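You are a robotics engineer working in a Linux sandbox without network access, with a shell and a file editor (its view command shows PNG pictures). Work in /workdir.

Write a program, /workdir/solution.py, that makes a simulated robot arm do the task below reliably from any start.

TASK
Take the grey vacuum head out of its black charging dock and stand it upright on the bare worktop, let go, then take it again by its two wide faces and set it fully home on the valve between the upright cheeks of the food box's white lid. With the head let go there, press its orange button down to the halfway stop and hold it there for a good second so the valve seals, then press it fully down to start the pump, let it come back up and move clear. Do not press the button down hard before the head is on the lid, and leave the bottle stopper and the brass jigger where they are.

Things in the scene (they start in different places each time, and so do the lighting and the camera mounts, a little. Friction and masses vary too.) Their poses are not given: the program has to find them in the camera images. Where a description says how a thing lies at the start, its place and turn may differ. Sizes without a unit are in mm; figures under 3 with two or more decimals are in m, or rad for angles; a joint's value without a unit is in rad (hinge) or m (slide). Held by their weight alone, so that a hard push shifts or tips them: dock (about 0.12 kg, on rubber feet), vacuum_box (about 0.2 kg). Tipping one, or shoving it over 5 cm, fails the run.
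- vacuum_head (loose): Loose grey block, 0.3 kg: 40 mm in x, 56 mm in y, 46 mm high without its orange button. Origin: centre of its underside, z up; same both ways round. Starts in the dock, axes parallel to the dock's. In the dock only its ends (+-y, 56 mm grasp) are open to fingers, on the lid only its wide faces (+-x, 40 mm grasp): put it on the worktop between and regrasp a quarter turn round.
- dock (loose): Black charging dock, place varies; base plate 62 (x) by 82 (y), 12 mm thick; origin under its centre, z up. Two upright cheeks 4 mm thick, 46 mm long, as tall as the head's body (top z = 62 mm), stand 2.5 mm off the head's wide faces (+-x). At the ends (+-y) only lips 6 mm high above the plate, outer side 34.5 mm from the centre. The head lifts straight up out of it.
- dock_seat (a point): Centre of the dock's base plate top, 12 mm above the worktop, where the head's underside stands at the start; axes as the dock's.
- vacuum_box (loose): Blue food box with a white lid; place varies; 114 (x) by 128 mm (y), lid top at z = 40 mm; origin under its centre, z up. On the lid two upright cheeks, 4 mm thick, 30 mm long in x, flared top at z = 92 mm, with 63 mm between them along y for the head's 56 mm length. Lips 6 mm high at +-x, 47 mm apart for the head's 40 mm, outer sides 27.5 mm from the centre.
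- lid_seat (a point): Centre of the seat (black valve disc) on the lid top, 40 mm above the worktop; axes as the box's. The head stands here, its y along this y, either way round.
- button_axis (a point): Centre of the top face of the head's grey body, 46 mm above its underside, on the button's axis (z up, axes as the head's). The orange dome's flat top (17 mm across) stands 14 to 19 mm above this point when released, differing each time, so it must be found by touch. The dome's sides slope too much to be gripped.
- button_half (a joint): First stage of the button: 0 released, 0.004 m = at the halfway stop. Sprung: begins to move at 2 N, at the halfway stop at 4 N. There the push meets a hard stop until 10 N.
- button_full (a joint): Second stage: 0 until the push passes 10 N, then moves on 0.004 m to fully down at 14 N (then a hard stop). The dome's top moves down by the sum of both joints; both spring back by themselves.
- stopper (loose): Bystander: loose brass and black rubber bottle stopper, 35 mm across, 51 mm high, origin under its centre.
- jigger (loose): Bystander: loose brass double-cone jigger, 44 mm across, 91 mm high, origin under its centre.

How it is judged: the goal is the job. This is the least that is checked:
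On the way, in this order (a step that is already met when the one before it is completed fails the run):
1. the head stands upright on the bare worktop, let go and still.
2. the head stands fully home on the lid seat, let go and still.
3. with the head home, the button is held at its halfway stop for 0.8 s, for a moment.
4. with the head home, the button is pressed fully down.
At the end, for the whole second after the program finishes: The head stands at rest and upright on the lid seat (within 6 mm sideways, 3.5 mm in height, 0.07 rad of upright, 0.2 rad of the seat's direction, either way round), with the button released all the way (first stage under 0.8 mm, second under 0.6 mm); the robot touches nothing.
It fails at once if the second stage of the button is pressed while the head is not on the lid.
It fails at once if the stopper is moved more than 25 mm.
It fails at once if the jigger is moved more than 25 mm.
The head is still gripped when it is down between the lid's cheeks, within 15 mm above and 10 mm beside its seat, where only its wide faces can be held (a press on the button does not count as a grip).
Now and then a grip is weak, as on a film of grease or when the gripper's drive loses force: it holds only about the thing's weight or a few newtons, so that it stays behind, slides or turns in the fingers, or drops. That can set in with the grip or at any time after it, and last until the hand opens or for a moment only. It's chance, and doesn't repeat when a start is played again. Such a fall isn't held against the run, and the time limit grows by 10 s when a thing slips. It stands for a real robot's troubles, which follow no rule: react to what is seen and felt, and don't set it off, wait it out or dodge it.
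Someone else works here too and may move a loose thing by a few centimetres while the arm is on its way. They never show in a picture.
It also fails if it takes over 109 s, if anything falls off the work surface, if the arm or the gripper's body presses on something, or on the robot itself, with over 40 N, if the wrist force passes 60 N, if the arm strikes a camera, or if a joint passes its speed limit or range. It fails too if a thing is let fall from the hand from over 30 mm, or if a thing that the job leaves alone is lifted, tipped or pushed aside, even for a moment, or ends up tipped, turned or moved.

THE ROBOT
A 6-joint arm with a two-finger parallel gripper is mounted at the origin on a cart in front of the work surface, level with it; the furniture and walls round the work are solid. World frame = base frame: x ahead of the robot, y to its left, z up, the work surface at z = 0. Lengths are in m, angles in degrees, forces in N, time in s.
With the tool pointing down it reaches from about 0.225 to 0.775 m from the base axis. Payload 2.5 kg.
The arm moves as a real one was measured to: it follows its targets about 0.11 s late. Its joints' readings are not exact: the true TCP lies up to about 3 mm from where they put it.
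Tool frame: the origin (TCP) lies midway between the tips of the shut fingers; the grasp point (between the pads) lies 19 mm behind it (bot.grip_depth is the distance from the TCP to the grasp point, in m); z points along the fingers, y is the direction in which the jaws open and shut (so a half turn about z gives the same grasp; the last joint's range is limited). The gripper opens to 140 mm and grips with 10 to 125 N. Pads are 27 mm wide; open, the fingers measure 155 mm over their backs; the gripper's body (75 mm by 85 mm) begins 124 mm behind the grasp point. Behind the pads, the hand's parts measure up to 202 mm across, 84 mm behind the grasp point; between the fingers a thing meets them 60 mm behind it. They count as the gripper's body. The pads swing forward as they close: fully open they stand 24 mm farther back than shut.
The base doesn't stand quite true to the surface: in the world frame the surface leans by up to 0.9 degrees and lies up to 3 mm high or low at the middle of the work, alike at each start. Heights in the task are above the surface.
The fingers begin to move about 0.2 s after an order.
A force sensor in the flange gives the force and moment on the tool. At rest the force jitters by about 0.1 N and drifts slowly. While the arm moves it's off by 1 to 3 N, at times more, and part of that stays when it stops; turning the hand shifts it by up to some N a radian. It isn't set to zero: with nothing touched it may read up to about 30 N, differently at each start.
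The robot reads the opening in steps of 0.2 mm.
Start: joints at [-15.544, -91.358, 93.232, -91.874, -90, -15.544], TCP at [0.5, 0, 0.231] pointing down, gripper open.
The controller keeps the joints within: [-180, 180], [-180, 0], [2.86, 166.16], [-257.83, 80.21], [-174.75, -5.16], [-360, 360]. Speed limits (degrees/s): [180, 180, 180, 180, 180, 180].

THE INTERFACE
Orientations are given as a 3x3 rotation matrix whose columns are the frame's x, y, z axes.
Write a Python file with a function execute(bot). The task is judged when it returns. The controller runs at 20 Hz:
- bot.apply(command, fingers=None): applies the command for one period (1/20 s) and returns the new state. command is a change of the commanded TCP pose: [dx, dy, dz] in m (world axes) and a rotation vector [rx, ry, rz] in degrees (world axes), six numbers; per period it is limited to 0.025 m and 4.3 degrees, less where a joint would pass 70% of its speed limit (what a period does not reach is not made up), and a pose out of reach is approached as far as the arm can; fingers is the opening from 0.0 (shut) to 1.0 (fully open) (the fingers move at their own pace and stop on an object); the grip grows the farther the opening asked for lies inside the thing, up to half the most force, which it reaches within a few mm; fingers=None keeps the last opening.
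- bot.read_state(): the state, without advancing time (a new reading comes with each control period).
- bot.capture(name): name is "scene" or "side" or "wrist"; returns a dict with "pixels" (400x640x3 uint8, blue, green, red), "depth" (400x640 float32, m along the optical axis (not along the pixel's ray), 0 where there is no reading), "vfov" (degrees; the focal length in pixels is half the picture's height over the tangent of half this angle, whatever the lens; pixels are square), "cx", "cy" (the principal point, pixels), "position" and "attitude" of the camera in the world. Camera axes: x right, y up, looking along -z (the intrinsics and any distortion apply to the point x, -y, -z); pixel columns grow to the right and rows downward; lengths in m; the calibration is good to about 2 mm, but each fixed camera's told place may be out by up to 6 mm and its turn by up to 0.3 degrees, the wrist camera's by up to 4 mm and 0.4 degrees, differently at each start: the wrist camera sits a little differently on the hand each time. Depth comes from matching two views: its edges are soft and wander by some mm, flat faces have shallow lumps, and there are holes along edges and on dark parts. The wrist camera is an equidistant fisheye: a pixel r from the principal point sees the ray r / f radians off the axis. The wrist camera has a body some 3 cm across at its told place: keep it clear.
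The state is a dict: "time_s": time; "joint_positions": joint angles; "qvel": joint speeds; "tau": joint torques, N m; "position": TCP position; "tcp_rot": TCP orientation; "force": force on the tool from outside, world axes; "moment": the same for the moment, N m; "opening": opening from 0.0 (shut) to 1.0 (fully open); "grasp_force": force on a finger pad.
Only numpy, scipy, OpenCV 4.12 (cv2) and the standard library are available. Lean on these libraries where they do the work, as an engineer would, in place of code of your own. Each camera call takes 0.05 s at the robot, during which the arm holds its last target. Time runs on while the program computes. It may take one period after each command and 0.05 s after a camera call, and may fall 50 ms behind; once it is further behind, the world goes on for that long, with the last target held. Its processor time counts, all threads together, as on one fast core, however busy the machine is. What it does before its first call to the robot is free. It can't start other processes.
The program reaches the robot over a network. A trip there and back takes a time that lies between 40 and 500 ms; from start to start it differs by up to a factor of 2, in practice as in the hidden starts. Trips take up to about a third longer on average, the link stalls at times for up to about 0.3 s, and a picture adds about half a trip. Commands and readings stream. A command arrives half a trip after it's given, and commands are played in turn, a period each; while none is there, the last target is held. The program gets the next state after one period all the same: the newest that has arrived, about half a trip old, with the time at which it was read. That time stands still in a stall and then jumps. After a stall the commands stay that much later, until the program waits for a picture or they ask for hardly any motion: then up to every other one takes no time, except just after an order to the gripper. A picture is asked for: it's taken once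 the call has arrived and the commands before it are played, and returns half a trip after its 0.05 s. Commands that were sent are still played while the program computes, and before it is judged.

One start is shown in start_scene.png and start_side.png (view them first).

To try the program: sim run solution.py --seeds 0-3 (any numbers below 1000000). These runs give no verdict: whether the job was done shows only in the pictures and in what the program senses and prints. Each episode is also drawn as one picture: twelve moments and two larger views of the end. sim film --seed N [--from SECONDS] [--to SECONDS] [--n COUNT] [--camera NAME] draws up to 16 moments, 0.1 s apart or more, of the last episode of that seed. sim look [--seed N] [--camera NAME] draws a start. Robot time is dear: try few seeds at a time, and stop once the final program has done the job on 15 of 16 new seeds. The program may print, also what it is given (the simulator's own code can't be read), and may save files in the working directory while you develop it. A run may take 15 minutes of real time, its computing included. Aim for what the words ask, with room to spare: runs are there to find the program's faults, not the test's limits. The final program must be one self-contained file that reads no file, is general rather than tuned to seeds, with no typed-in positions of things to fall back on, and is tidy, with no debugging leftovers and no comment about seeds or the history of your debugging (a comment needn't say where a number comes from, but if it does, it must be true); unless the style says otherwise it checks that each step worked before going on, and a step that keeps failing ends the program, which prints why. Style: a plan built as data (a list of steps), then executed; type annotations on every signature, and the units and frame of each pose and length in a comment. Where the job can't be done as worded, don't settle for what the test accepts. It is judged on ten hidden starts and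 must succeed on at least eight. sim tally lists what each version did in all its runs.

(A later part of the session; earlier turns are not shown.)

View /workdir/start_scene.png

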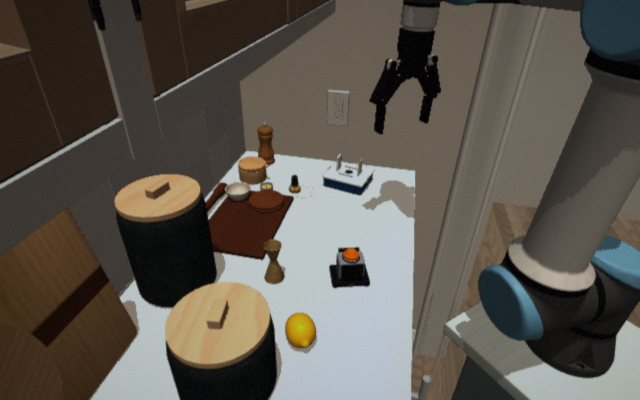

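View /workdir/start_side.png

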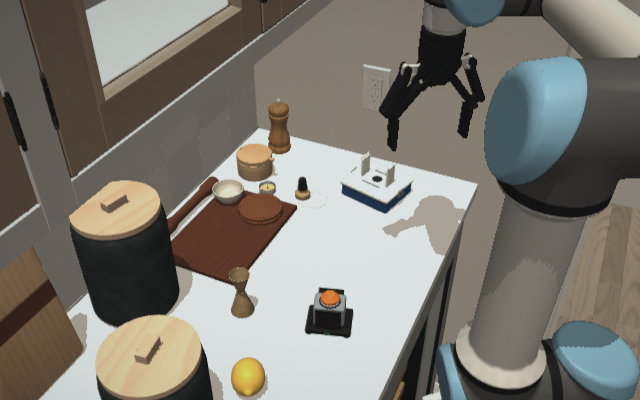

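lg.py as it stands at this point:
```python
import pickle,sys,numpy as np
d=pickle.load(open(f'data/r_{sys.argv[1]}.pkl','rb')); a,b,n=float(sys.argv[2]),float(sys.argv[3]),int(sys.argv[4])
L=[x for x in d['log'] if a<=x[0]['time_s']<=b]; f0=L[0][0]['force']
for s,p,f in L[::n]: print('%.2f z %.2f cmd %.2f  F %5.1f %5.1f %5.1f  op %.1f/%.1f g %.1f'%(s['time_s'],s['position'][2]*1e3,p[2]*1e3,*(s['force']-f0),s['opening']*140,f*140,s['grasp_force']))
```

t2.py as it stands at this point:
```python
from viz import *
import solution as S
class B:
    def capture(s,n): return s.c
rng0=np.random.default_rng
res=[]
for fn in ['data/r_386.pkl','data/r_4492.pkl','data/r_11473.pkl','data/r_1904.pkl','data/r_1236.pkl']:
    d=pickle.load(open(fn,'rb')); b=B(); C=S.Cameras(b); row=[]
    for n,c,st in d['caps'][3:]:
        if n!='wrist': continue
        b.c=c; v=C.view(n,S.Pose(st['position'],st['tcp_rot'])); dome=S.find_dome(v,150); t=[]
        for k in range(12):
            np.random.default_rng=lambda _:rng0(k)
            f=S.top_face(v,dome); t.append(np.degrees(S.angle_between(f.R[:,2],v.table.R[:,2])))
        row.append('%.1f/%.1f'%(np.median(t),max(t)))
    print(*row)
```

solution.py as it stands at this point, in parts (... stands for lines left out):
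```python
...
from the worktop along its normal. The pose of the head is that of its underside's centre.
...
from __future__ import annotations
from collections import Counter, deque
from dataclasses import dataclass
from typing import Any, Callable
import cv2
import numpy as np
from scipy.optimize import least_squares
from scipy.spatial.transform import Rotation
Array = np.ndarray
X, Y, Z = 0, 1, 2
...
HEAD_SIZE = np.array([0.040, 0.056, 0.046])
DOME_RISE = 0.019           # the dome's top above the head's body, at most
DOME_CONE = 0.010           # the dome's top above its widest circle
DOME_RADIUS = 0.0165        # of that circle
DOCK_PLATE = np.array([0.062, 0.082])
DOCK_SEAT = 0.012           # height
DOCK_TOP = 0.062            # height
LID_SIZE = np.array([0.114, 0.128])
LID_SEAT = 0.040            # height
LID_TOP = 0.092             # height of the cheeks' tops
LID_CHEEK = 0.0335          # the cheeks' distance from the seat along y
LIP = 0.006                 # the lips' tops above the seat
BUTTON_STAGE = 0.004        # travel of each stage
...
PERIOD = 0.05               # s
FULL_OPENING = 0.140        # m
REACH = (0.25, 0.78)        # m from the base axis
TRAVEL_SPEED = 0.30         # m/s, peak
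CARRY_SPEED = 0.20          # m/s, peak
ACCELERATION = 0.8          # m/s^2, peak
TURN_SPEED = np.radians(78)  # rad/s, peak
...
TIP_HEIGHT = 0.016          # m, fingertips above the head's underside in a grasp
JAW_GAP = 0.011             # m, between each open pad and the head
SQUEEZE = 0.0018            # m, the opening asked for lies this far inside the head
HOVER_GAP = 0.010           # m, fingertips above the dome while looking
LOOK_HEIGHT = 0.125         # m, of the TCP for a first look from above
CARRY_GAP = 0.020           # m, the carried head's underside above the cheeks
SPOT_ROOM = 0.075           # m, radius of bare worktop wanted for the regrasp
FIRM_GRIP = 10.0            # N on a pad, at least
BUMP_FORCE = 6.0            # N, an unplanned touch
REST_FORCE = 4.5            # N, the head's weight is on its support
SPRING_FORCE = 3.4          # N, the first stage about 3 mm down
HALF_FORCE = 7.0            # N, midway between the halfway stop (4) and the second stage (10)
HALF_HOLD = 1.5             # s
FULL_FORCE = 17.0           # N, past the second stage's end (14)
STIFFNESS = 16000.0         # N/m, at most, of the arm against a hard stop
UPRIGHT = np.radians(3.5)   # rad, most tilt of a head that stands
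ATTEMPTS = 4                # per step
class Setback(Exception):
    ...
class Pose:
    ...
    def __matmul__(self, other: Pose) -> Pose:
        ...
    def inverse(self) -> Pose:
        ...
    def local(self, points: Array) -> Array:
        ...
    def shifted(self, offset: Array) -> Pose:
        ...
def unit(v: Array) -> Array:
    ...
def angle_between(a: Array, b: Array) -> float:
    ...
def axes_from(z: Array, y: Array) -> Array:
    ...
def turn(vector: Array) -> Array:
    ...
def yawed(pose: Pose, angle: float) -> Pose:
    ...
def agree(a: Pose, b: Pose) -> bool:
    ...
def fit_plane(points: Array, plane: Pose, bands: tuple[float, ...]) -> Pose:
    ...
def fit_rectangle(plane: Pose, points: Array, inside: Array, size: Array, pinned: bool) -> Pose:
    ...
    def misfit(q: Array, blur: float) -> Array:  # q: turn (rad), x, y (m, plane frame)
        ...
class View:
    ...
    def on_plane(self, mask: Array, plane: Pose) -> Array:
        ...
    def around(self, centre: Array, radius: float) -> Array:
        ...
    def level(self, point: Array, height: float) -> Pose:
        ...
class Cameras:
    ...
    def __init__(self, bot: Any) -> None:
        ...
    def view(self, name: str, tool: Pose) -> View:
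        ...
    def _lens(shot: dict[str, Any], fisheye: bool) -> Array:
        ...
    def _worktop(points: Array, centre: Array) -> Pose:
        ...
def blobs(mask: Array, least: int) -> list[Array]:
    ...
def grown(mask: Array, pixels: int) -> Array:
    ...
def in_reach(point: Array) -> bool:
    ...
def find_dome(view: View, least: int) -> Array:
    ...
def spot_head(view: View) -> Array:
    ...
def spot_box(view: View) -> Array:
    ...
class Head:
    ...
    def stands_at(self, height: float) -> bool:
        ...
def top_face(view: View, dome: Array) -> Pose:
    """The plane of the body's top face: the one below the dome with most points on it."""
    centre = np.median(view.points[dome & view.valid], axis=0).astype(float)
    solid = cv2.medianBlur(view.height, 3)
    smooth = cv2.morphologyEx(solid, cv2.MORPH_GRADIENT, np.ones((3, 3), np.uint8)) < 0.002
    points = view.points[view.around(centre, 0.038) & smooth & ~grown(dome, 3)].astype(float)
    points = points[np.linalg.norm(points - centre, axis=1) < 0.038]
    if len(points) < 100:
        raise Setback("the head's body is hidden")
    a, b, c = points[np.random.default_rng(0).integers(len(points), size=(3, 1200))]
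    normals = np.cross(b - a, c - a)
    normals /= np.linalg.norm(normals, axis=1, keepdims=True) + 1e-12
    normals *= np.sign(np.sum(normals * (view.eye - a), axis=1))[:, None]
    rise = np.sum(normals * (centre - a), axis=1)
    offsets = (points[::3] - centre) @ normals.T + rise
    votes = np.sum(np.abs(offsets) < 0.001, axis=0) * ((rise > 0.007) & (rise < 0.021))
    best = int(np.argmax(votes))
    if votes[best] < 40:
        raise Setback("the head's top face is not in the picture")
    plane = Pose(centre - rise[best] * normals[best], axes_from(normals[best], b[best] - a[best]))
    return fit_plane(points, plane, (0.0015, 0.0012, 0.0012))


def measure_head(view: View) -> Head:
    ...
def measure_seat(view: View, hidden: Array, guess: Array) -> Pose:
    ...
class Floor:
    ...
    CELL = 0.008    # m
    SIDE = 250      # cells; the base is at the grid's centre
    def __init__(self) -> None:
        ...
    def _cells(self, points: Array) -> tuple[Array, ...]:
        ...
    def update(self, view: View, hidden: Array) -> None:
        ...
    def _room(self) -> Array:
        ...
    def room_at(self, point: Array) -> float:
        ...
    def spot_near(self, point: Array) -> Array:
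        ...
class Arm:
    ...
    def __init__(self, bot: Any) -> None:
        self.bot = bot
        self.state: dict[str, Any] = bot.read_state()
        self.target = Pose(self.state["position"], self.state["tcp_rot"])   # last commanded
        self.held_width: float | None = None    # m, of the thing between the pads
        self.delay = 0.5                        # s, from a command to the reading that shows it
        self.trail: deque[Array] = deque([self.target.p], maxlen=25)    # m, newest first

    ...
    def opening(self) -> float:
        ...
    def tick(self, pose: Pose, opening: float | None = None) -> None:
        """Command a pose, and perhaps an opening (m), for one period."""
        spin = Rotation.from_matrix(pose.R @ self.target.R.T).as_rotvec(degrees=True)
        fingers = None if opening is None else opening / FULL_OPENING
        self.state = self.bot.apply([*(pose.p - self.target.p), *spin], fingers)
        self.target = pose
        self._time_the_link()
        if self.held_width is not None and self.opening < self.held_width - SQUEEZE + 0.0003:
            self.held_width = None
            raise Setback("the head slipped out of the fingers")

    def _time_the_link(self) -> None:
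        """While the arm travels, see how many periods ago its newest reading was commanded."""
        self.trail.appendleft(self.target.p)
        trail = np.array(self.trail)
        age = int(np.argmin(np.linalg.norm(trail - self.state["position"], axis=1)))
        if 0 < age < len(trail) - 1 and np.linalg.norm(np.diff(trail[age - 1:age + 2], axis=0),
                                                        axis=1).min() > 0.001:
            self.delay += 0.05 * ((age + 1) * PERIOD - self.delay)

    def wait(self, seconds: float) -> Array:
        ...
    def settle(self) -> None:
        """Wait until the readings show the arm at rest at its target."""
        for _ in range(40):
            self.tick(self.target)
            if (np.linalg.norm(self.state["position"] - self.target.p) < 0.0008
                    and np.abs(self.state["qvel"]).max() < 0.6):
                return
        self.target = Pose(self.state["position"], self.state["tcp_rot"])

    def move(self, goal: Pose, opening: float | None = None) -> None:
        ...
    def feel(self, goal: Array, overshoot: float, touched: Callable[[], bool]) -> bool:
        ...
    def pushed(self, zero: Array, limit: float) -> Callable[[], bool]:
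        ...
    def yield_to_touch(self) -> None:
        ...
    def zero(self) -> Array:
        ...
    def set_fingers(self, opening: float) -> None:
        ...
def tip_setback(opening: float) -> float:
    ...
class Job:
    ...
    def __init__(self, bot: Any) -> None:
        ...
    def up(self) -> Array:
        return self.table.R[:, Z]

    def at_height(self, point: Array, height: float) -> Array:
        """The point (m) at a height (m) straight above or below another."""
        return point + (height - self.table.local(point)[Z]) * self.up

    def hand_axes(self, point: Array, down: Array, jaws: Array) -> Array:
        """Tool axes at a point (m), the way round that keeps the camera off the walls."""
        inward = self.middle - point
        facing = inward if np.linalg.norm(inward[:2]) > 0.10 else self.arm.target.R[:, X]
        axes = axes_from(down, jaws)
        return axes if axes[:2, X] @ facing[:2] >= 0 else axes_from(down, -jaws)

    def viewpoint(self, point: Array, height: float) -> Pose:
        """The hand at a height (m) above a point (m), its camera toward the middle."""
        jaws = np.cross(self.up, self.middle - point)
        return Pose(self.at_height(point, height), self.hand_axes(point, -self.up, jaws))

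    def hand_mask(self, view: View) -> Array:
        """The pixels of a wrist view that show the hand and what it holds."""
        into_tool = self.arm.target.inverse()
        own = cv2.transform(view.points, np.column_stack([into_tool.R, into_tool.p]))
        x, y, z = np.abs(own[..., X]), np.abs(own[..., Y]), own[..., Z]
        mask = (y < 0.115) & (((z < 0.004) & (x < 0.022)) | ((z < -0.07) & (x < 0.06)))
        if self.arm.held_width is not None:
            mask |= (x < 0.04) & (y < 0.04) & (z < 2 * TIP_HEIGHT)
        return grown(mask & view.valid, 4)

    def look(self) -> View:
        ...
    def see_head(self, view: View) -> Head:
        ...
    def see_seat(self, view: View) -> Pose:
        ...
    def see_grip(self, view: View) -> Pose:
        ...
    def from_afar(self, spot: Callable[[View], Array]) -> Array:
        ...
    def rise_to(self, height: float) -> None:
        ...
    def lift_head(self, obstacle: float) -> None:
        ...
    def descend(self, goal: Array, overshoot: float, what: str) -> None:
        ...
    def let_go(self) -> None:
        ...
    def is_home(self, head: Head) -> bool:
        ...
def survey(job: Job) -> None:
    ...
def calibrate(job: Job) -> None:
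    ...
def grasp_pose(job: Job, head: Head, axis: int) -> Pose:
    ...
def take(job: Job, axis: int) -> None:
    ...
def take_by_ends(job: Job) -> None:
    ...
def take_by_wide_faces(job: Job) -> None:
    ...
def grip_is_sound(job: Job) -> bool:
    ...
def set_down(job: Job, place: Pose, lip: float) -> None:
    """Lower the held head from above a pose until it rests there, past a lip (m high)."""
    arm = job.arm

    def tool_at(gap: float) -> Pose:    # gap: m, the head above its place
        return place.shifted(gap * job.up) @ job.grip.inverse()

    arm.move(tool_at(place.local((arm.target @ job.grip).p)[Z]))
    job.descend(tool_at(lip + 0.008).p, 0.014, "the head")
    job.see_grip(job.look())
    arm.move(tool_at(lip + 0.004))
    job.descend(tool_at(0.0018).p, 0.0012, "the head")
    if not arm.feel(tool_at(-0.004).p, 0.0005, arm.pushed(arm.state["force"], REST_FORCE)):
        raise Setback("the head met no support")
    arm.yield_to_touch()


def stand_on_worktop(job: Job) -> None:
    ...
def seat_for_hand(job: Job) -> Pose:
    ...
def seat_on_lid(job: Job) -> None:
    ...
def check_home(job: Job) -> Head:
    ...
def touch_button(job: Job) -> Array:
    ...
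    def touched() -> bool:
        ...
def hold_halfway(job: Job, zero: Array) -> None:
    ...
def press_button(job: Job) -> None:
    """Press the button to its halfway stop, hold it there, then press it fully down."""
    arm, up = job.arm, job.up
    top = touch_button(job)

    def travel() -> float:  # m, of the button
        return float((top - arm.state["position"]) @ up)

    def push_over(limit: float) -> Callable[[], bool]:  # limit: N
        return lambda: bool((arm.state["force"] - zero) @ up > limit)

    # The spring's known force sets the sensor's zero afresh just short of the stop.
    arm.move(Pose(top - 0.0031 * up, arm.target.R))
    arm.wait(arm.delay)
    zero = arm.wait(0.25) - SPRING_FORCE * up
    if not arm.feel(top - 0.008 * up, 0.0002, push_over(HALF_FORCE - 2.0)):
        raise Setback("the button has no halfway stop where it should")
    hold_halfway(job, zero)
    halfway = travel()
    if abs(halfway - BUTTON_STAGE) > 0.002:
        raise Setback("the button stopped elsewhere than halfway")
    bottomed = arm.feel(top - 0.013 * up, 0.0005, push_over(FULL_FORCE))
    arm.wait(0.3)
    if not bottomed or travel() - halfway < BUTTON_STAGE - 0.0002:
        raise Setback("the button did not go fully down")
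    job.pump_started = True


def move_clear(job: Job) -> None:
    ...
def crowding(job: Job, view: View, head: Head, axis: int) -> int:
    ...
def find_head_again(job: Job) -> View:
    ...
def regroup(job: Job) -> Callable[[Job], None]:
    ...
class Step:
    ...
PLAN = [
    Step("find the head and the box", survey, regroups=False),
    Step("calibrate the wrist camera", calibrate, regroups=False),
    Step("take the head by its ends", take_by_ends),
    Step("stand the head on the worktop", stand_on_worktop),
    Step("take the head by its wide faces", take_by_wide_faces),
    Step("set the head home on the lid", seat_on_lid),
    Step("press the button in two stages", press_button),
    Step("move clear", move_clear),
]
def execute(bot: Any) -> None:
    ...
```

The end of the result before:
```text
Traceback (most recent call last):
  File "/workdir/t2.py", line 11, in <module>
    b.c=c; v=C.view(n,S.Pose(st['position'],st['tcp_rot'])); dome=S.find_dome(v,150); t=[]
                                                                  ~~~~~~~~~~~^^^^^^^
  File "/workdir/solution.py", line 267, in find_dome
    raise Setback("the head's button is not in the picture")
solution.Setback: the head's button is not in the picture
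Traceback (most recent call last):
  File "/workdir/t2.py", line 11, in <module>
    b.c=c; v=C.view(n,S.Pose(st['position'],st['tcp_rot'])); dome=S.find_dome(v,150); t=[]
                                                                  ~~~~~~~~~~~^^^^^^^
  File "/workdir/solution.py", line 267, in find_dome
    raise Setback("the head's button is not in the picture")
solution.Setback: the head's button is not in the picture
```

```bash
cd /workdir; sed -i "s/\[3:\]/[4:]/" t2.py; python3 t2.py; echo before; sed 's/ & smooth & / \& /' solution.py > sol_old.py; sed 's/import solution as/import sol_old as/' t2.py > t3.py; python3 t3.py; rm sol_old.py t3.py
```

```text
0.9/1.0 0.7/0.8 0.8/1.1 0.4/0.7 0.2/0.3 0.1/0.1 0.2/0.3 0.1/0.1 0.2/0.2 0.3/0.3 0.4/0.4 3.8/3.8 0.3/0.4 0.3/0.3 0.4/0.4
0.4/0.5 0.7/0.8 0.1/0.4 0.2/0.3 0.6/0.7 0.5/0.6 0.5/0.6 0.2/0.3 0.3/0.3 0.3/0.3 0.5/0.6 0.6/0.6 0.5/0.5 0.4/0.4 0.5/0.5
0.6/0.7 1.3/1.3 0.3/0.6 0.6/0.7 0.6/0.6 0.5/0.5 0.5/0.6 0.1/0.2 0.1/0.1 0.3/0.3 0.4/0.4 0.4/0.4 0.1/0.1 0.1/0.2 0.2/0.2
1.3/1.4 1.0/1.3 0.8/0.8 0.4/0.5 0.8/0.8 0.9/1.1 0.3/0.3 0.5/0.5 0.5/0.6 0.6/0.7 0.4/0.5 0.5/0.6 0.1/0.1 0.3/0.3 0.1/0.1 0.1/0.1 0.3/0.3 0.2/0.2
1.7/2.0 0.2/0.7 0.4/0.4 0.3/0.4 0.7/0.7 0.3/0.3 0.3/0.3 0.3/0.3 0.1/0.1 0.5/0.5 0.7/0.7 0.4/0.4 0.3/0.3
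before
0.5/1.0 0.9/1.2 1.0/1.7 0.3/0.6 0.2/0.3 0.2/0.2 0.2/0.3 0.1/0.4 0.2/0.3 0.3/0.5 0.4/0.6 4.1/4.3 0.4/0.5 0.1/0.5 0.2/0.3
1.1/1.6 0.9/1.2 0.5/1.3 0.1/0.3 0.7/0.8 0.6/0.7 0.4/0.5 0.3/0.4 0.4/0.4 0.4/0.5 0.6/0.6 0.6/0.7 0.5/0.6 0.3/0.3 0.5/0.6
0.7/1.3 0.2/0.5 0.3/0.5 0.3/0.6 0.6/0.7 0.5/0.7 0.7/0.7 0.3/0.3 0.3/0.3 0.3/0.5 0.3/0.5 0.5/0.7 0.4/0.5 0.1/0.3 0.1/0.2
0.9/1.3 0.7/1.3 0.3/0.7 0.2/0.7 0.9/1.2 1.1/1.5 0.3/0.6 0.5/0.6 0.6/0.6 0.6/0.7 0.6/0.7 0.2/0.3 0.1/0.2 0.4/0.5 0.1/0.2 0.2/0.4 0.1/0.3 0.3/0.4
0.9/2.2 0.5/2.2 0.2/0.2 0.8/1.2 0.8/0.8 0.4/0.4 0.3/0.4 0.4/0.6 0.3/0.5 0.3/0.5 0.4/0.6 0.3/0.4 0.3/0.3
```

```bash
cd /workdir; python3 - <<'E'
s=open('solution.py').read()
def rep(a,b):
    global s
    assert s.count(a)==1,(a,s.count(a)); s=s.replace(a,b)
rep("    points = points[np.linalg.norm(points - centre, axis=1) < 0.038]\n","    distance = np.linalg.norm(points - centre, axis=1)\n    points = points[(distance > 0.0225) & (distance < 0.038)]   # outside the button's collar\n")
rep("top - 0.0031 * up","top - 0.0035 * up")
rep("SPRING_FORCE = 3.4          # N, the first stage about 3 mm down","SPRING_FORCE = 3.5          # N, the first stage about 3 mm down")
rep("top - 0.013 * up, 0.0005","top - 0.013 * up, 0.0007")
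rep("tool_at(0.0018).p, 0.0012","tool_at(0.0018).p, 0.0015")
open('solution.py','w').write(s)
E
python3 t2.py; rm data/r_1236.pkl; sed -i 's/^VERBOSE=True/VERBOSE=True/' wrap.txt; cat solution.py wrap.txt > dev.py; sim run dev.py --seeds 6-13 > out.txt; grep -v -E "see_(head|seat)|  ok |drawn" out.txt | awk '!/see_grip/ || ($0 !~ /tilt -?0\.[0-9]/) || ($0 ~ /(1[6-9]|2[0-9]|3[0-9])\.[0-9]\]/)'
```

```text
0.5/0.9 0.5/0.9 1.0/1.1 0.8/0.9 0.5/0.6 0.3/0.3 0.5/0.6 0.1/0.2 0.2/0.3 0.3/0.3 0.3/0.3 3.7/3.8 0.2/0.2 0.3/0.3 0.4/0.4
0.5/0.5 0.8/0.9 0.2/0.5 0.6/1.2 0.9/0.9 0.9/0.9 0.9/0.9 0.3/0.4 0.5/0.5 0.6/0.6 0.6/0.6 0.8/0.8 0.6/0.6 0.4/0.4 0.5/0.5
0.4/0.5 1.2/1.4 0.3/0.8 1.0/1.2 0.7/0.7 0.7/0.8 0.8/0.9 0.3/0.4 0.2/0.3 0.5/0.5 0.4/0.4 0.4/0.4 0.2/0.3 0.3/0.4 0.3/0.3
1.4/1.5 0.7/1.5 0.9/1.0 0.8/1.0 0.6/0.7 1.2/1.3 0.6/0.6 0.8/0.9 0.8/0.8 0.9/1.0 0.7/0.7 0.5/0.5 0.3/0.3 0.4/0.4 0.2/0.2 0.2/0.3 0.4/0.5 0.2/0.2
1.9/2.0 0.4/0.6 0.4/0.5 0.7/0.8 1.0/1.0 0.5/0.6 0.4/0.4 0.4/0.5 0.4/0.4 0.5/0.5 0.6/0.7 0.5/0.5 0.3/0.3
seed 6: ran (69.3 s, 1.69 s of it while the program computed)
  peaks (forces smoothed over 0.04 s; joint_speed as a share of its limit): {'wrist_N': 22.59, 'joint_speed': 0.54}
  printed:
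    Done: the head is home on the lid and the pump is started.
    rec 4625
seed 7: ran (63.67 s, 1.8 s of it while the program computed)
  peaks (forces smoothed over 0.04 s; joint_speed as a share of its limit): {'wrist_N': 25.72, 'joint_speed': 0.43}
  printed:
    Done: the head is home on the lid and the pump is started.
    rec 2662
seed 8: stopped at 30.68 s: the arm or the gripper's body pressed on something with over 40 N (arm wrist2 on upper_cabinet_c35) (30.68 s, 0.75 s of it while the program computed)
  peaks (forces smoothed over 0.04 s; joint_speed as a share of its limit): {'wrist_N': 9.12, 'joint_speed': 0.43}; upsets: ['vacuum_box was moved 16 mm at 3.3 s']
  printed:
    rec 316
seed 9: ran (59.63 s, 1.47 s of it while the program computed)
  peaks (forces smoothed over 0.04 s; joint_speed as a share of its limit): {'wrist_N': 23.85, 'joint_speed': 0.48}; upsets: ['vacuum_box was moved 22 mm at 2.2 s']
  printed:
    Done: the head is home on the lid and the pump is started.
    rec 4792
seed 10: ran (64.25 s, 1.2 s of it while the program computed)
  peaks (forces smoothed over 0.04 s; joint_speed as a share of its limit): {'wrist_N': 24.22, 'joint_speed': 0.49}
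  printed:
         39.1 see_grip [-0.4 -0.2 21.3] tilt -0.2 open 39.0 F 23.8
         42.1 see_grip [-0.3 -0.3 21.4] tilt -0.2 open 39.0 F 23.8
    Done: the head is home on the lid and the pump is started.
    rec 3373
seed 11: ran (62.59 s, 1.43 s of it while the program computed)
  peaks (forces smoothed over 0.04 s; joint_speed as a share of its limit): {'wrist_N': 26.1, 'joint_speed': 0.54}
  printed:
    Done: the head is home on the lid and the pump is started.
    rec 7363
seed 12: ran (62.03 s, 1.42 s of it while the program computed)
  peaks (forces smoothed over 0.04 s; joint_speed as a share of its limit): {'wrist_N': 23.75, 'joint_speed': 0.42}
  printed:
         34.2 see_grip [-0.3 -0.2 18.5] tilt -0.0 open 39.0 F 23.0
         36.3 see_grip [-0.4 -0.3 18.3] tilt 0.2 open 39.0 F 23.0
         39.7 see_grip [-0.5 -0.2 18.3] tilt 0.2 open 39.0 F 23.0
    Done: the head is home on the lid and the pump is started.
    rec 4374
seed 13: stopped at 30.83 s: the arm or the gripper's body pressed on something with over 40 N (arm wrist2 on upper_cabinet_c35) (30.83 s, 0.38 s of it while the program computed)
  peaks (forces smoothed over 0.04 s; joint_speed as a share of its limit): {'wrist_N': 6.78, 'joint_speed': 0.42}; upsets: ['vacuum_box was moved 32 mm at 2.2 s']
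  printed:
    rec 2788
8 run
```

```bash
cd /workdir; awk '/^seed 8:/,/rec/' out.txt; awk '/^seed 13:/,/rec/' out.txt; grep -E "^seed.*ran|^seed.*stopped|^ +[0-9]\.[0-9] see_(seat|head)" out.txt | cut -c1-70; ls -t pics | head -3; python3 -c "
import pickle
for r in (316,2788):
    L=pickle.load(open(f'data/r_{r}.pkl','rb'))['log']
    for s,p,f in L[-30::6]+L[-1:]: print(s['time_s'],s['position'].round(3),s['joint_positions'].round(0),s['tau'].round(1))
"
```

```text
seed 8: stopped at 30.68 s: the arm or the gripper's body pressed on something with over 40 N (arm wrist2 on upper_cabinet_c35) (30.68 s, 0.75 s of it while the program computed)
  peaks (forces smoothed over 0.04 s; joint_speed as a share of its limit): {'wrist_N': 9.12, 'joint_speed': 0.43}; upsets: ['vacuum_box was moved 16 mm at 3.3 s']
  printed:
          4.2 see_seat [631.6 -40.   41. ] yaw 128.0
      ok survey 0.0-4.2 delay 0.50 padF 0.0 
          7.5 see_head [425.  288.5  13.1] yaw 148.8 h 12.2 tilt 0.0 dome 14.2
         10.2 see_head [422.4 289.7  13.3] yaw 149.1 h 12.4 tilt 0.0 dome 14.7
      ok calibrate 4.2-10.2 delay 0.36 padF 0.0 [0.8 2.6 0. ]
         11.3 see_head [423.  288.4  13.1] yaw 149.6 h 12.4 tilt 0.0 dome 14.8
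         14.7 see_head [423.4 288.4  12.7] yaw 149.0 h 12.2 tilt 0.0 dome 15.1
         14.7 see_head [423.4 288.4  12.7] yaw 149.0 h 12.2 tilt 0.0 dome 15.1
         14.7 see_grip [ 0.2 -0.2 13.8] tilt -0.0 open 78.0 F 0.0
         16.8 see_head [421.9 288.   84.1] yaw 152.3 h 83.3 tilt 0.0 dome 15.2
         16.8 see_grip [-0.3  0.3 14.4] tilt 0.0 open 55.1 F 26.1
      ok take_by_ends 10.2-16.8 delay 0.35 padF 26.1 
         19.0 see_head [514.7 115.5  84.3] yaw 153.2 h 83.7 tilt 0.0 dome 15.1
         19.0 see_grip [-0.2  0.2 14.4] tilt 0.0 open 55.1 F 26.1
         22.9 see_head [516.2 115.6   8.7] yaw 150.7 h 8.3 tilt 0.0 dome 15.2
         22.9 see_grip [ 0.2  0.4 14.4] tilt -0.0 open 55.1 F 26.1
         29.0 see_head [515.5 115.8   0.6] yaw 149.1 h 0.0 tilt 0.0 dome 14.9
      ok stand_on_worktop 16.8-29.0 delay 0.38 padF 0.0 
    rec 316
seed 13: stopped at 30.83 s: the arm or the gripper's body pressed on something with over 40 N (arm wrist2 on upper_cabinet_c35) (30.83 s, 0.38 s of it while the program computed)
  peaks (forces smoothed over 0.04 s; joint_speed as a share of its limit): {'wrist_N': 6.78, 'joint_speed': 0.42}; upsets: ['vacuum_box was moved 32 mm at 2.2 s']
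  printed:
          4.0 see_seat [594.7 -24.9  40.8] yaw 162.0
      ok survey 0.0-4.0 delay 0.40 padF 0.0 
          7.3 see_head [413.5 198.9  12.9] yaw 136.0 h 12.4 tilt 0.0 dome 16.8
          9.9 see_head [416.6 198.3  13. ] yaw 136.3 h 12.5 tilt 0.0 dome 16.7
      ok calibrate 4.0-9.9 delay 0.39 padF 0.0 [ 0.3 -0.7  0. ]
         11.5 see_head [415.1 200.   13.3] yaw 136.9 h 12.4 tilt 0.0 dome 16.9
         14.9 see_head [415.1 199.8  13.1] yaw 135.9 h 12.4 tilt 0.0 dome 16.9
         14.9 see_head [415.1 199.8  13.1] yaw 135.9 h 12.4 tilt 0.0 dome 16.9
         14.9 see_grip [ 0.1  0.1 13.5] tilt 0.0 open 78.0 F 0.0
         16.9 see_head [414.4 198.8  84.4] yaw 137.3 h 83.5 tilt 0.0 dome 17.0
         16.9 see_grip [ 0.6  0.6 14.3] tilt 0.0 open 55.1 F 25.6
      ok take_by_ends 9.9-16.9 delay 0.39 padF 25.6 
         18.6 see_head [498.7  99.3  84.9] yaw 137.8 h 83.8 tilt 0.0 dome 17.0
         18.6 see_grip [-0.   0.5 14.3] tilt 0.0 open 55.1 F 25.6
         22.4 see_head [500.   99.7   9.1] yaw 137.2 h 8.2 tilt 0.0 dome 17.1
         22.4 see_grip [ 0.3  0.6 14.3] tilt -0.0 open 55.1 F 25.6
         28.8 see_head [499.5 100.1   1. ] yaw 135.5 h -0.0 tilt 0.0 dome 16.9
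      ok stand_on_worktop 16.9-28.8 delay 0.40 padF 0.0 
    rec 2788
seed 6: ran (69.3 s, 1.69 s of it while the program computed)
          4.2 see_seat [646.1 -30.9  43.1] yaw 157.0
          7.5 see_head [430.2 281.2  15.3] yaw 124.7 h 12.5 tilt 0.0 d
seed 7: ran (63.67 s, 1.8 s of it while the program computed)
          3.1 see_seat [375.8 263.5  39.5] yaw 154.2
          6.4 see_head [641.2 -39.4  12.9] yaw 111.7 h 12.5 tilt 0.0 d
          9.1 see_head [639.2 -39.1  12.9] yaw 112.1 h 12.5 tilt 0.0 d
seed 8: stopped at 30.68 s: the arm or the gripper's body pressed on s
          4.2 see_seat [631.6 -40.   41. ] yaw 128.0
          7.5 see_head [425.  288.5  13.1] yaw 148.8 h 12.2 tilt 0.0 d
seed 9: ran (59.63 s, 1.47 s of it while the program computed)
          2.7 see_seat [440.5 156.1  39.7] yaw 159.8
          6.0 see_head [647.9   8.5  13.4] yaw 151.9 h 12.7 tilt 0.0 d
          8.6 see_head [645.4   8.6  13.4] yaw 151.7 h 12.7 tilt 0.0 d
seed 10: ran (64.25 s, 1.2 s of it while the program computed)
          4.4 see_seat [636.1 -37.8  37.5] yaw 154.7
          7.6 see_head [448.7 162.9   9.4] yaw 106.9 h 12.5 tilt 0.0 d
seed 11: ran (62.59 s, 1.43 s of it while the program computed)
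          3.0 see_seat [364.  238.6  36.1] yaw 115.3
          6.2 see_head [609.1 -60.3   9.3] yaw 113.3 h 12.6 tilt 0.0 d
          8.9 see_head [611.3 -55.1   9.4] yaw 113.7 h 12.7 tilt 0.0 d
seed 12: ran (62.03 s, 1.42 s of it while the program computed)
          3.1 see_seat [351.8 273.3  42.7] yaw 113.8
          6.4 see_head [661.2 -15.7  16.4] yaw 117.1 h 12.3 tilt 0.0 d
          9.0 see_head [661.6 -12.8  16.4] yaw 117.0 h 12.3 tilt 0.0 d
seed 13: stopped at 30.83 s: the arm or the gripper's body pressed on 
          4.0 see_seat [594.7 -24.9  40.8] yaw 162.0
          7.3 see_head [413.5 198.9  12.9] yaw 136.0 h 12.4 tilt 0.0 d
          9.9 see_head [416.6 198.3  13. ] yaw 136.3 h 12.5 tilt 0.0 d
film_21_13.png
film_21_12.png
film_21_11.png
28.7583 [0.515 0.116 0.054] [  -2.  -82.  110. -119.  -90. -332.] [ -0.1 -26.5 -20.2  -2.7  -0.    0. ]
29.425 [0.515 0.116 0.073] [  -2.  -83.  108. -116.  -90. -332.] [  0.  -27.5 -21.5  -2.7  -0.    0. ]
29.725 [0.515 0.116 0.073] [  -2.  -83.  108. -116.  -90. -333.] [  0.  -27.5 -21.5  -2.6  -0.   -0.5]
30.025 [0.515 0.116 0.073] [  -2.  -83.  108. -116.  -90. -342.] [  0.  -27.6 -21.6  -2.7  -0.   -0.5]
30.3167 [0.515 0.122 0.073] [  -1.  -83.  108. -116.  -90. -358.] [ 19.3 -25.4 -25.2  -2.6   0.1   1.6]
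30.5833 [0.507 0.2   0.074] [  10.  -80.  105. -116.  -94. -360.] [  0.8 -30.9 -20.8  -2.6  -0.2   0. ]
29.2083 [0.499 0.1   0.074] [  -4.  -85.  111. -116.  -90. -321.] [ -0.  -25.6 -21.6  -2.6   0.    0. ]
29.5583 [0.499 0.1   0.074] [  -4.  -85.  111. -116.  -90. -322.] [ -0.1 -25.6 -21.5  -2.7  -0.   -0. ]
29.8417 [0.499 0.1   0.074] [  -4.  -85.  111. -116.  -90. -329.] [ -0.  -25.5 -21.5  -2.7   0.   -0.5]
30.1583 [0.499 0.1   0.074] [  -4.  -85.  111. -116.  -90. -348.] [  0.  -25.5 -21.5  -2.6  -0.1  -0.3]
30.4333 [0.499 0.135 0.074] [   1.  -84.  109. -116.  -92. -360.] [  5.6 -26.4 -21.8  -2.6  -0.1   0.4]
30.7083 [0.486 0.218 0.075] [  14.  -81.  106. -116.  -96. -360.] [ -1.6 -29.9 -20.6  -2.5  -0.2   0.1]
```

```bash
cd /workdir; python3 - <<'E'
s=open('solution.py').read()
def rep(a,b):
    global s
    assert s.count(a)==1,(a,s.count(a)); s=s.replace(a,b)
def between(a,b,new):
    global s
    i=s.index(a); j=s.index(b,i) if b else len(s)
    s=s[:i]+new+s[j:]
between("    def _time_the_link(","    def wait(",'''    def _follow_trail(self) -> None:
        """Match the newest reading with the command it shows, which times the link."""
        self.trail.appendleft(self.target.p)
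        trail = np.array(self.trail)
        misses = np.linalg.norm(trail - self.state["position"], axis=1)
        age = int(np.argmin(misses))
        if misses[age] > 0.02:
            self._adopt_reading()
            raise Setback("the arm strayed from its path")
        steps = np.linalg.norm(np.diff(trail[max(age - 1, 0):age + 2], axis=0), axis=1)
        if len(steps) == 2 and steps.min() > 0.001:
            self.delay += 0.05 * ((age + 1) * PERIOD - self.delay)

    def _adopt_reading(self) -> None:
        """Take where the arm comes to rest as the commanded pose."""
        for _ in range(self.trail.maxlen):
            self.state = self.bot.apply([0.0] * 6)
        self.target = Pose(self.state["position"], self.state["tcp_rot"])
        self.trail.appendleft(self.target.p)

''')
rep("self._time_the_link()","self._follow_trail()")
rep('''                return
        self.target = Pose(self.state["position"], self.state["tcp_rot"])
''','''                return
        self._adopt_reading()
''')
between("    def move(","    def feel(",'''    def swing_to(self, goal: Pose) -> tuple[float, float]:
        """The shortest turn about the vertical to a pose, and the last joint's angle after it (rad)."""
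        q = Rotation.from_matrix(goal.R @ self.target.R.T).as_quat(canonical=True)
        swing = 2 * np.arctan2(q[Z], q[3])
        base = np.arctan2(goal.p[Y], goal.p[X]) - np.arctan2(self.target.p[Y], self.target.p[X])
        return swing, np.radians(self.state["joint_positions"][5]) + base - swing

    def move(self, goal: Pose, opening: float | None = None) -> None:
        """Go to a pose along a straight line, with a smooth start and stop; opening in m."""
        start = self.target
        shift = goal.p - start.p
        distance = float(np.linalg.norm(shift))
        swing, wrist = self.swing_to(goal)
        # A journey leaves the last joint room for the turns that follow on the spot.
        if abs(wrist) > np.radians(250 if distance > 0.08 else 350) and abs(swing) > 0.5:
            swing += 2 * np.pi * np.sign(wrist)
        spin = np.array([0.0, 0.0, swing])
        lean = Rotation.from_matrix(goal.R @ (turn(spin) @ start.R).T).as_rotvec()
        speed = TRAVEL_SPEED if self.held_width is None else CARRY_SPEED
        seconds = max(np.pi / 2 * max(distance / speed, np.linalg.norm(spin + lean) / TURN_SPEED),
                      np.pi * np.sqrt(distance / (2 * ACCELERATION)))
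        count = int(seconds / PERIOD) + 1
        for share in 0.5 - 0.5 * np.cos(np.pi * np.arange(1, count + 1) / count):
            axes = turn(share * lean) @ turn(share * spin) @ start.R
            self.tick(Pose(start.p + share * shift, axes), opening)
            opening = None

''')
between("    def hand_axes(","    def viewpoint(",'''    def hand_axes(self, point: Array, down: Array, jaws: Array) -> Array:
        """Tool axes at a point (m), the better of the two ways round.

        Out at the dock or the box the camera faces the middle, away from the walls;
        in the middle the hand turns least, and rather unwinds its last joint.
        """
        inward = (self.middle - point)[:2]

        def cost(axes: Array) -> float:
            if np.linalg.norm(inward) > 0.08:
                return -axes[:2, X] @ inward
            swing, wrist = self.arm.swing_to(Pose(point, axes))
            return abs(swing) + 0.3 * abs(wrist)

        return min((axes_from(down, jaws), axes_from(down, -jaws)), key=cost)

''')
open('solution.py','w').write(s)
w=open('wrap.txt').read()
w=w.replace("print('rec',tag);","q=[x[0]['joint_positions'][5] for x in r.log]; print('rec',tag,'q6',round(min(q)),round(max(q)));")
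open('wrap.txt','w').write(w)
E
cat > go.sh <<'E'
cat solution.py wrap.txt > dev.py; sim run dev.py --seeds $1 > out.txt; cat out.txt >> all.txt
grep -v -E "see_(head|seat)|  ok |drawn|printed:" out.txt | awk '!/see_grip/ || ($0 !~ /tilt -?0\.[0-9]/) || ($0 ~ /(1[6-9]|2[0-9]|3[0-9])\.[0-9]\]/)' | sed 's/peaks (.*limit): //'
E
sh go.sh 8; sh go.sh 13-20
```

```text
seed 8: ran (68.03 s, 1.32 s of it while the program computed)
  {'wrist_N': 21.45, 'joint_speed': 0.43}; upsets: ['vacuum_box was moved 16 mm at 3.2 s']
    Done: the head is home on the lid and the pump is started.
    rec 316 q6 -333 -16
1 run
seed 13: ran (77.16 s, 1.88 s of it while the program computed)
  {'wrist_N': 23.34, 'joint_speed': 0.43}; upsets: ['vacuum_box was moved 32 mm at 2.2 s']
    39.9 s, take the head by its wide faces: the head slipped out of the fingers
    Done: the head is home on the lid and the pump is started.
    rec 2788 q6 -255 53
seed 14: ran (66.78 s, 1.34 s of it while the program computed)
  {'wrist_N': 20.84, 'joint_speed': 0.52}
    Done: the head is home on the lid and the pump is started.
    rec 6115 q6 -229 105
seed 15: ran (69.83 s, 1.86 s of it while the program computed)
  {'wrist_N': 21.79, 'joint_speed': 0.52}
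    Done: the head is home on the lid and the pump is started.
    rec 1857 q6 -16 272
seed 16: ran (71.58 s, 1.86 s of it while the program computed)
  {'wrist_N': 22.58, 'joint_speed': 0.43}; upsets: ['vacuum_box was moved 20 mm at 2.5 s']
    Done: the head is home on the lid and the pump is started.
    rec 5578 q6 -350 -16
seed 17: ran (73.63 s, 1.88 s of it while the program computed)
  {'wrist_N': 21.83, 'joint_speed': 0.43}
    Done: the head is home on the lid and the pump is started.
    rec 12095 q6 -340 -16
seed 18: ran (63.08 s, 1.72 s of it while the program computed)
  {'wrist_N': 22.89, 'joint_speed': 0.42}; upsets: ['vacuum_box was moved 35 mm at 2.3 s']
    Done: the head is home on the lid and the pump is started.
    rec 5231 q6 -16 262
seed 19: ran (71.88 s, 1.82 s of it while the program computed)
  {'wrist_N': 24.85, 'joint_speed': 0.5}
    35.3 s, take the head by its wide faces: the head slipped out of the fingers
    Done: the head is home on the lid and the pump is started.
    rec 4193 q6 -205 130
seed 20: ran (63.97 s, 1.21 s of it while the program computed)
  {'wrist_N': 22.26, 'joint_speed': 0.5}; upsets: ['vacuum_box was moved 26 mm at 1.9 s']
    Done: the head is home on the lid and the pump is started.
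    rec 10468 q6 -16 267
8 run
```

```bash
cd /workdir; awk '/^seed 13:/,/rec/' out.txt | sed -n '22,45p'; awk '/^seed 19:/,/rec/' out.txt| sed -n '22,40p'; awk '/^seed 17:/,/rec/' out.txt | grep "ok "; grep -E "hold_half|ok press" all.txt; python3 lg.py 2788 38.6 40.2 1
```

```text
         34.9 see_head [499.6  99.7   1. ] yaw 136.0 h 0.0 tilt 0.0 dome 16.9
         37.9 see_head [500.   99.8   0.8] yaw 136.3 h -0.0 tilt 0.0 dome 17.0
         37.9 see_head [500.   99.8   0.8] yaw 136.3 h -0.0 tilt 0.0 dome 17.0
         37.9 see_grip [ 0.3  0.2 15. ] tilt 0.0 open 61.9 F 0.0
    39.9 s, take the head by its wide faces: the head slipped out of the fingers
         41.2 see_head [499.6  99.7   1.2] yaw 135.6 h 0.1 tilt 0.0 dome 16.7
         42.5 see_head [499.3  99.8   1. ] yaw 136.5 h 0.0 tilt 0.0 dome 16.9
         45.6 see_head [499.6 100.    0.8] yaw 135.6 h -0.0 tilt 0.0 dome 17.0
         45.6 see_head [499.6 100.    0.8] yaw 135.6 h -0.0 tilt 0.0 dome 17.0
         45.6 see_grip [ 0.4  0.1 15. ] tilt 0.0 open 61.9 F 0.0
         48.0 see_head [498.3  99.6 113.2] yaw 135.7 h 112.1 tilt 0.0 dome 17.1
         48.0 see_grip [ 0.3 -0.1 15.6] tilt 0.0 open 39.2 F 24.4
      ok take_by_wide_faces 41.2-48.0 delay 0.37 padF 24.4 
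         50.0 see_head [593.8 -25.2 112.9] yaw 161.5 h 111.6 tilt 0.0 dome 16.8
         50.0 see_grip [ 0.2 -0.4 15.5] tilt 0.3 open 39.2 F 24.4
         50.0 see_seat [593.5 -28.8  41.3] yaw 161.5
         53.3 see_head [593.3 -28.8  55.3] yaw 162.4 h 54.1 tilt 0.0 dome 17.0
         53.3 see_grip [ 0.2 -0.3 15.5] tilt 0.3 open 39.2 F 24.4
         60.2 see_head [593.5 -28.7  41.3] yaw 161.7 h 40.1 tilt 0.0 dome 16.8
         60.2 see_seat [593.7 -28.3  41.2] yaw 161.1
      ok seat_on_lid 48.0-60.2 delay 0.36 padF 0.0 
      ok hold_halfway 68.0-70.1 delay 0.36 padF 3.5 
      ok press_button 60.2-73.4 delay 0.36 padF 11.2 
         75.1 see_head [593.6 -29.   41.3] yaw 161.1 h 40.1 tilt 0.0 dome 16.8
         30.2 see_head [524.7  59.8  -1.1] yaw 102.9 h 0.1 tilt 0.0 dome 16.3
         33.5 see_head [524.8  60.1  -1.2] yaw 102.7 h 0.1 tilt 0.0 dome 16.4
         33.5 see_head [524.8  60.1  -1.2] yaw 102.7 h 0.1 tilt 0.0 dome 16.4
         33.5 see_grip [ 0.2 -0.3 14.9] tilt 0.0 open 61.9 F 0.0
    35.3 s, take the head by its wide faces: the head slipped out of the fingers
         36.7 see_head [524.5  60.2  -1.1] yaw 102.7 h 0.1 tilt 0.0 dome 16.4
         37.9 see_head [524.7  60.   -1.2] yaw 102.2 h -0.0 tilt 0.0 dome 16.4
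         40.7 see_head [524.9  60.1  -1.3] yaw 102.4 h 0.0 tilt 0.0 dome 16.5
         40.7 see_head [524.9  60.1  -1.3] yaw 102.4 h 0.0 tilt 0.0 dome 16.5
         40.7 see_grip [ 0.2 -0.  14.9] tilt 0.0 open 61.9 F 0.0
         43.0 see_head [523.4  60.1 111.4] yaw 102.2 h 112.6 tilt 0.0 dome 16.3
         43.0 see_grip [ 0.  -0.5 15.3] tilt -0.0 open 39.2 F 25.2
      ok take_by_wide_faces 36.7-43.0 delay 0.35 padF 25.2 
         46.5 see_head [405.  168.6 110.1] yaw 146.2 h 111.7 tilt 0.0 dome 16.5
         46.5 see_grip [ 0.1 -0.4 15.2] tilt -0.0 open 39.2 F 25.2
         46.5 see_seat [404.4 166.1  38.3] yaw 145.5
         49.7 see_head [404.2 165.8  52.3] yaw 146.8 h 54.0 tilt 0.0 dome 16.5
         49.7 see_grip [ 0.3 -0.4 15.3] tilt -0.0 open 39.2 F 25.2
         56.5 see_head [404.  166.   38.4] yaw 145.4 h 40.1 tilt 0.0 dome 16.4
      ok survey 0.0-4.3 delay 0.45 padF 0.0 
      ok calibrate 4.3-10.4 delay 0.50 padF 0.0 [-2.3  1.7  0. ]
      ok take_by_ends 10.4-18.2 delay 0.44 padF 29.1 
      ok stand_on_worktop 18.2-30.0 delay 0.45 padF 0.0 
      ok take_by_wide_faces 30.0-38.7 delay 0.44 padF 24.4 
      ok seat_on_lid 38.7-55.0 delay 0.42 padF 0.0 
      ok hold_halfway 63.9-66.1 delay 0.42 padF 3.1 
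      ok press_button 55.0-69.9 delay 0.42 padF 10.3 
      ok move_clear 69.9-71.4 delay 0.41 padF 0.0 
      ok hold_halfway 59.1-61.2 delay 0.36 padF 3.2 
      ok press_button 51.9-64.5 delay 0.36 padF 10.1 
      ok hold_halfway 68.0-70.1 delay 0.36 padF 3.5 
      ok press_button 60.2-73.4 delay 0.36 padF 11.2 
      ok hold_halfway 57.8-59.9 delay 0.36 padF 2.8 
      ok press_button 50.5-63.4 delay 0.36 padF 10.2 
      ok hold_halfway 60.8-63.0 delay 0.37 padF 3.3 
      ok press_button 52.8-66.1 delay 0.37 padF 10.4 
      ok hold_halfway 62.1-64.2 delay 0.39 padF 3.0 
      ok press_button 53.7-67.8 delay 0.39 padF 10.7 
      ok hold_halfway 63.9-66.1 delay 0.42 padF 3.1 
      ok press_button 55.0-69.9 delay 0.42 padF 10.3 
      ok hold_halfway 54.1-56.3 delay 0.35 padF 3.5 
      ok press_button 46.7-59.5 delay 0.35 padF 11.1 
      ok hold_halfway 63.3-65.5 delay 0.36 padF 3.7 
      ok press_button 56.5-68.5 delay 0.36 padF 11.8 
      ok hold_halfway 55.4-57.5 delay 0.36 padF 3.4 
      ok press_button 48.1-60.6 delay 0.36 padF 10.8 
38.60 z 15.85 cmd 15.84  F   0.0   0.0   0.0  op 61.9/38.2 g 0.0
38.64 z 15.84 cmd 15.84  F  -0.3   0.3   0.2  op 61.9/38.2 g 0.0
38.69 z 15.85 cmd 15.84  F  -0.1   0.1   0.4  op 61.9/38.2 g 0.0
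38.74 z 15.85 cmd 15.84  F  -0.3   0.5   0.6  op 61.9/38.2 g 0.0
38.79 z 15.85 cmd 15.84  F  -0.2   0.2  -0.1  op 61.9/38.2 g 0.0
38.83 z 15.85 cmd 15.84  F  -0.1  -0.1   0.1  op 57.9/38.2 g 0.0
38.87 z 15.84 cmd 15.84  F   0.0   0.1   0.0  op 50.0/38.2 g 0.0
38.94 z 15.98 cmd 15.84  F  -1.5  -0.5   4.4  op 39.2/38.2 g 23.8
38.99 z 15.99 cmd 15.84  F  -0.7  -0.9   3.1  op 39.2/38.2 g 24.4
39.03 z 15.99 cmd 15.84  F  -1.0  -0.9   3.1  op 39.2/38.2 g 24.4
39.07 z 16.00 cmd 15.84  F  -0.9  -0.8   3.0  op 39.2/38.2 g 24.4
39.14 z 15.98 cmd 15.84  F  -0.5  -0.8   2.7  op 39.2/38.2 g 24.4
39.17 z 15.99 cmd 16.70  F  -0.9  -0.8   2.8  op 39.2/38.2 g 24.4
39.23 z 15.98 cmd 19.25  F  -0.2  -0.9   2.7  op 39.2/38.2 g 24.4
39.26 z 15.98 cmd 23.41  F  -0.1  -0.4  -0.3  op 39.3/38.2 g 19.9
39.33 z 15.93 cmd 29.06  F   0.1  -0.7   1.4  op 39.5/38.2 g 15.1
39.37 z 15.96 cmd 36.02  F   0.2  -0.3  -0.9  op 39.5/38.2 g 14.8
39.37 z 15.96 cmd 44.09  F   0.2  -0.3  -0.9  op 39.5/38.2 g 14.8
39.37 z 15.96 cmd 53.02  F   0.2  -0.3  -0.9  op 39.5/38.2 g 14.8
39.54 z 20.98 cmd 62.53  F   0.5   0.3  -0.3  op 39.5/38.2 g 13.0
39.58 z 22.25 cmd 72.35  F   0.1   0.5  -0.7  op 39.5/38.2 g 12.6
39.63 z 22.95 cmd 82.16  F   0.0   0.1  -0.7  op 39.5/38.2 g 12.4
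39.68 z 23.51 cmd 91.67  F   0.4  -0.3  -2.1  op 39.5/38.2 g 12.3
39.75 z 27.31 cmd 100.60  F   0.3   0.1  -2.0  op 39.5/38.2 g 11.3
39.77 z 29.82 cmd 108.67  F   0.7  -0.0  -1.9  op 39.3/38.2 g 12.1
39.83 z 36.17 cmd 115.63  F   0.5  -0.3  -1.6  op 39.2/38.2 g 14.3
39.89 z 46.62 cmd 121.28  F   0.8   1.2   0.1  op 38.3/38.2 g 0.0
39.94 z 55.55 cmd 121.95  F   0.6  -0.1   0.3  op 38.2/38.2 g 0.0
39.99 z 64.99 cmd 123.57  F  -0.1   0.3   0.3  op 38.2/38.2 g 0.0
40.04 z 74.64 cmd 125.18  F   0.9  -0.9   0.3  op 38.2/38.2 g 0.0
40.09 z 84.22 cmd 125.85  F   0.6   0.2   0.4  op 38.2/38.2 g 0.0
40.13 z 91.94 cmd 125.85  F   0.1   0.2   0.8  op 38.2/78.0 g 0.0
40.19 z 102.02 cmd 125.85  F  -0.0   0.7   0.3  op 38.2/78.0 g 0.0
```

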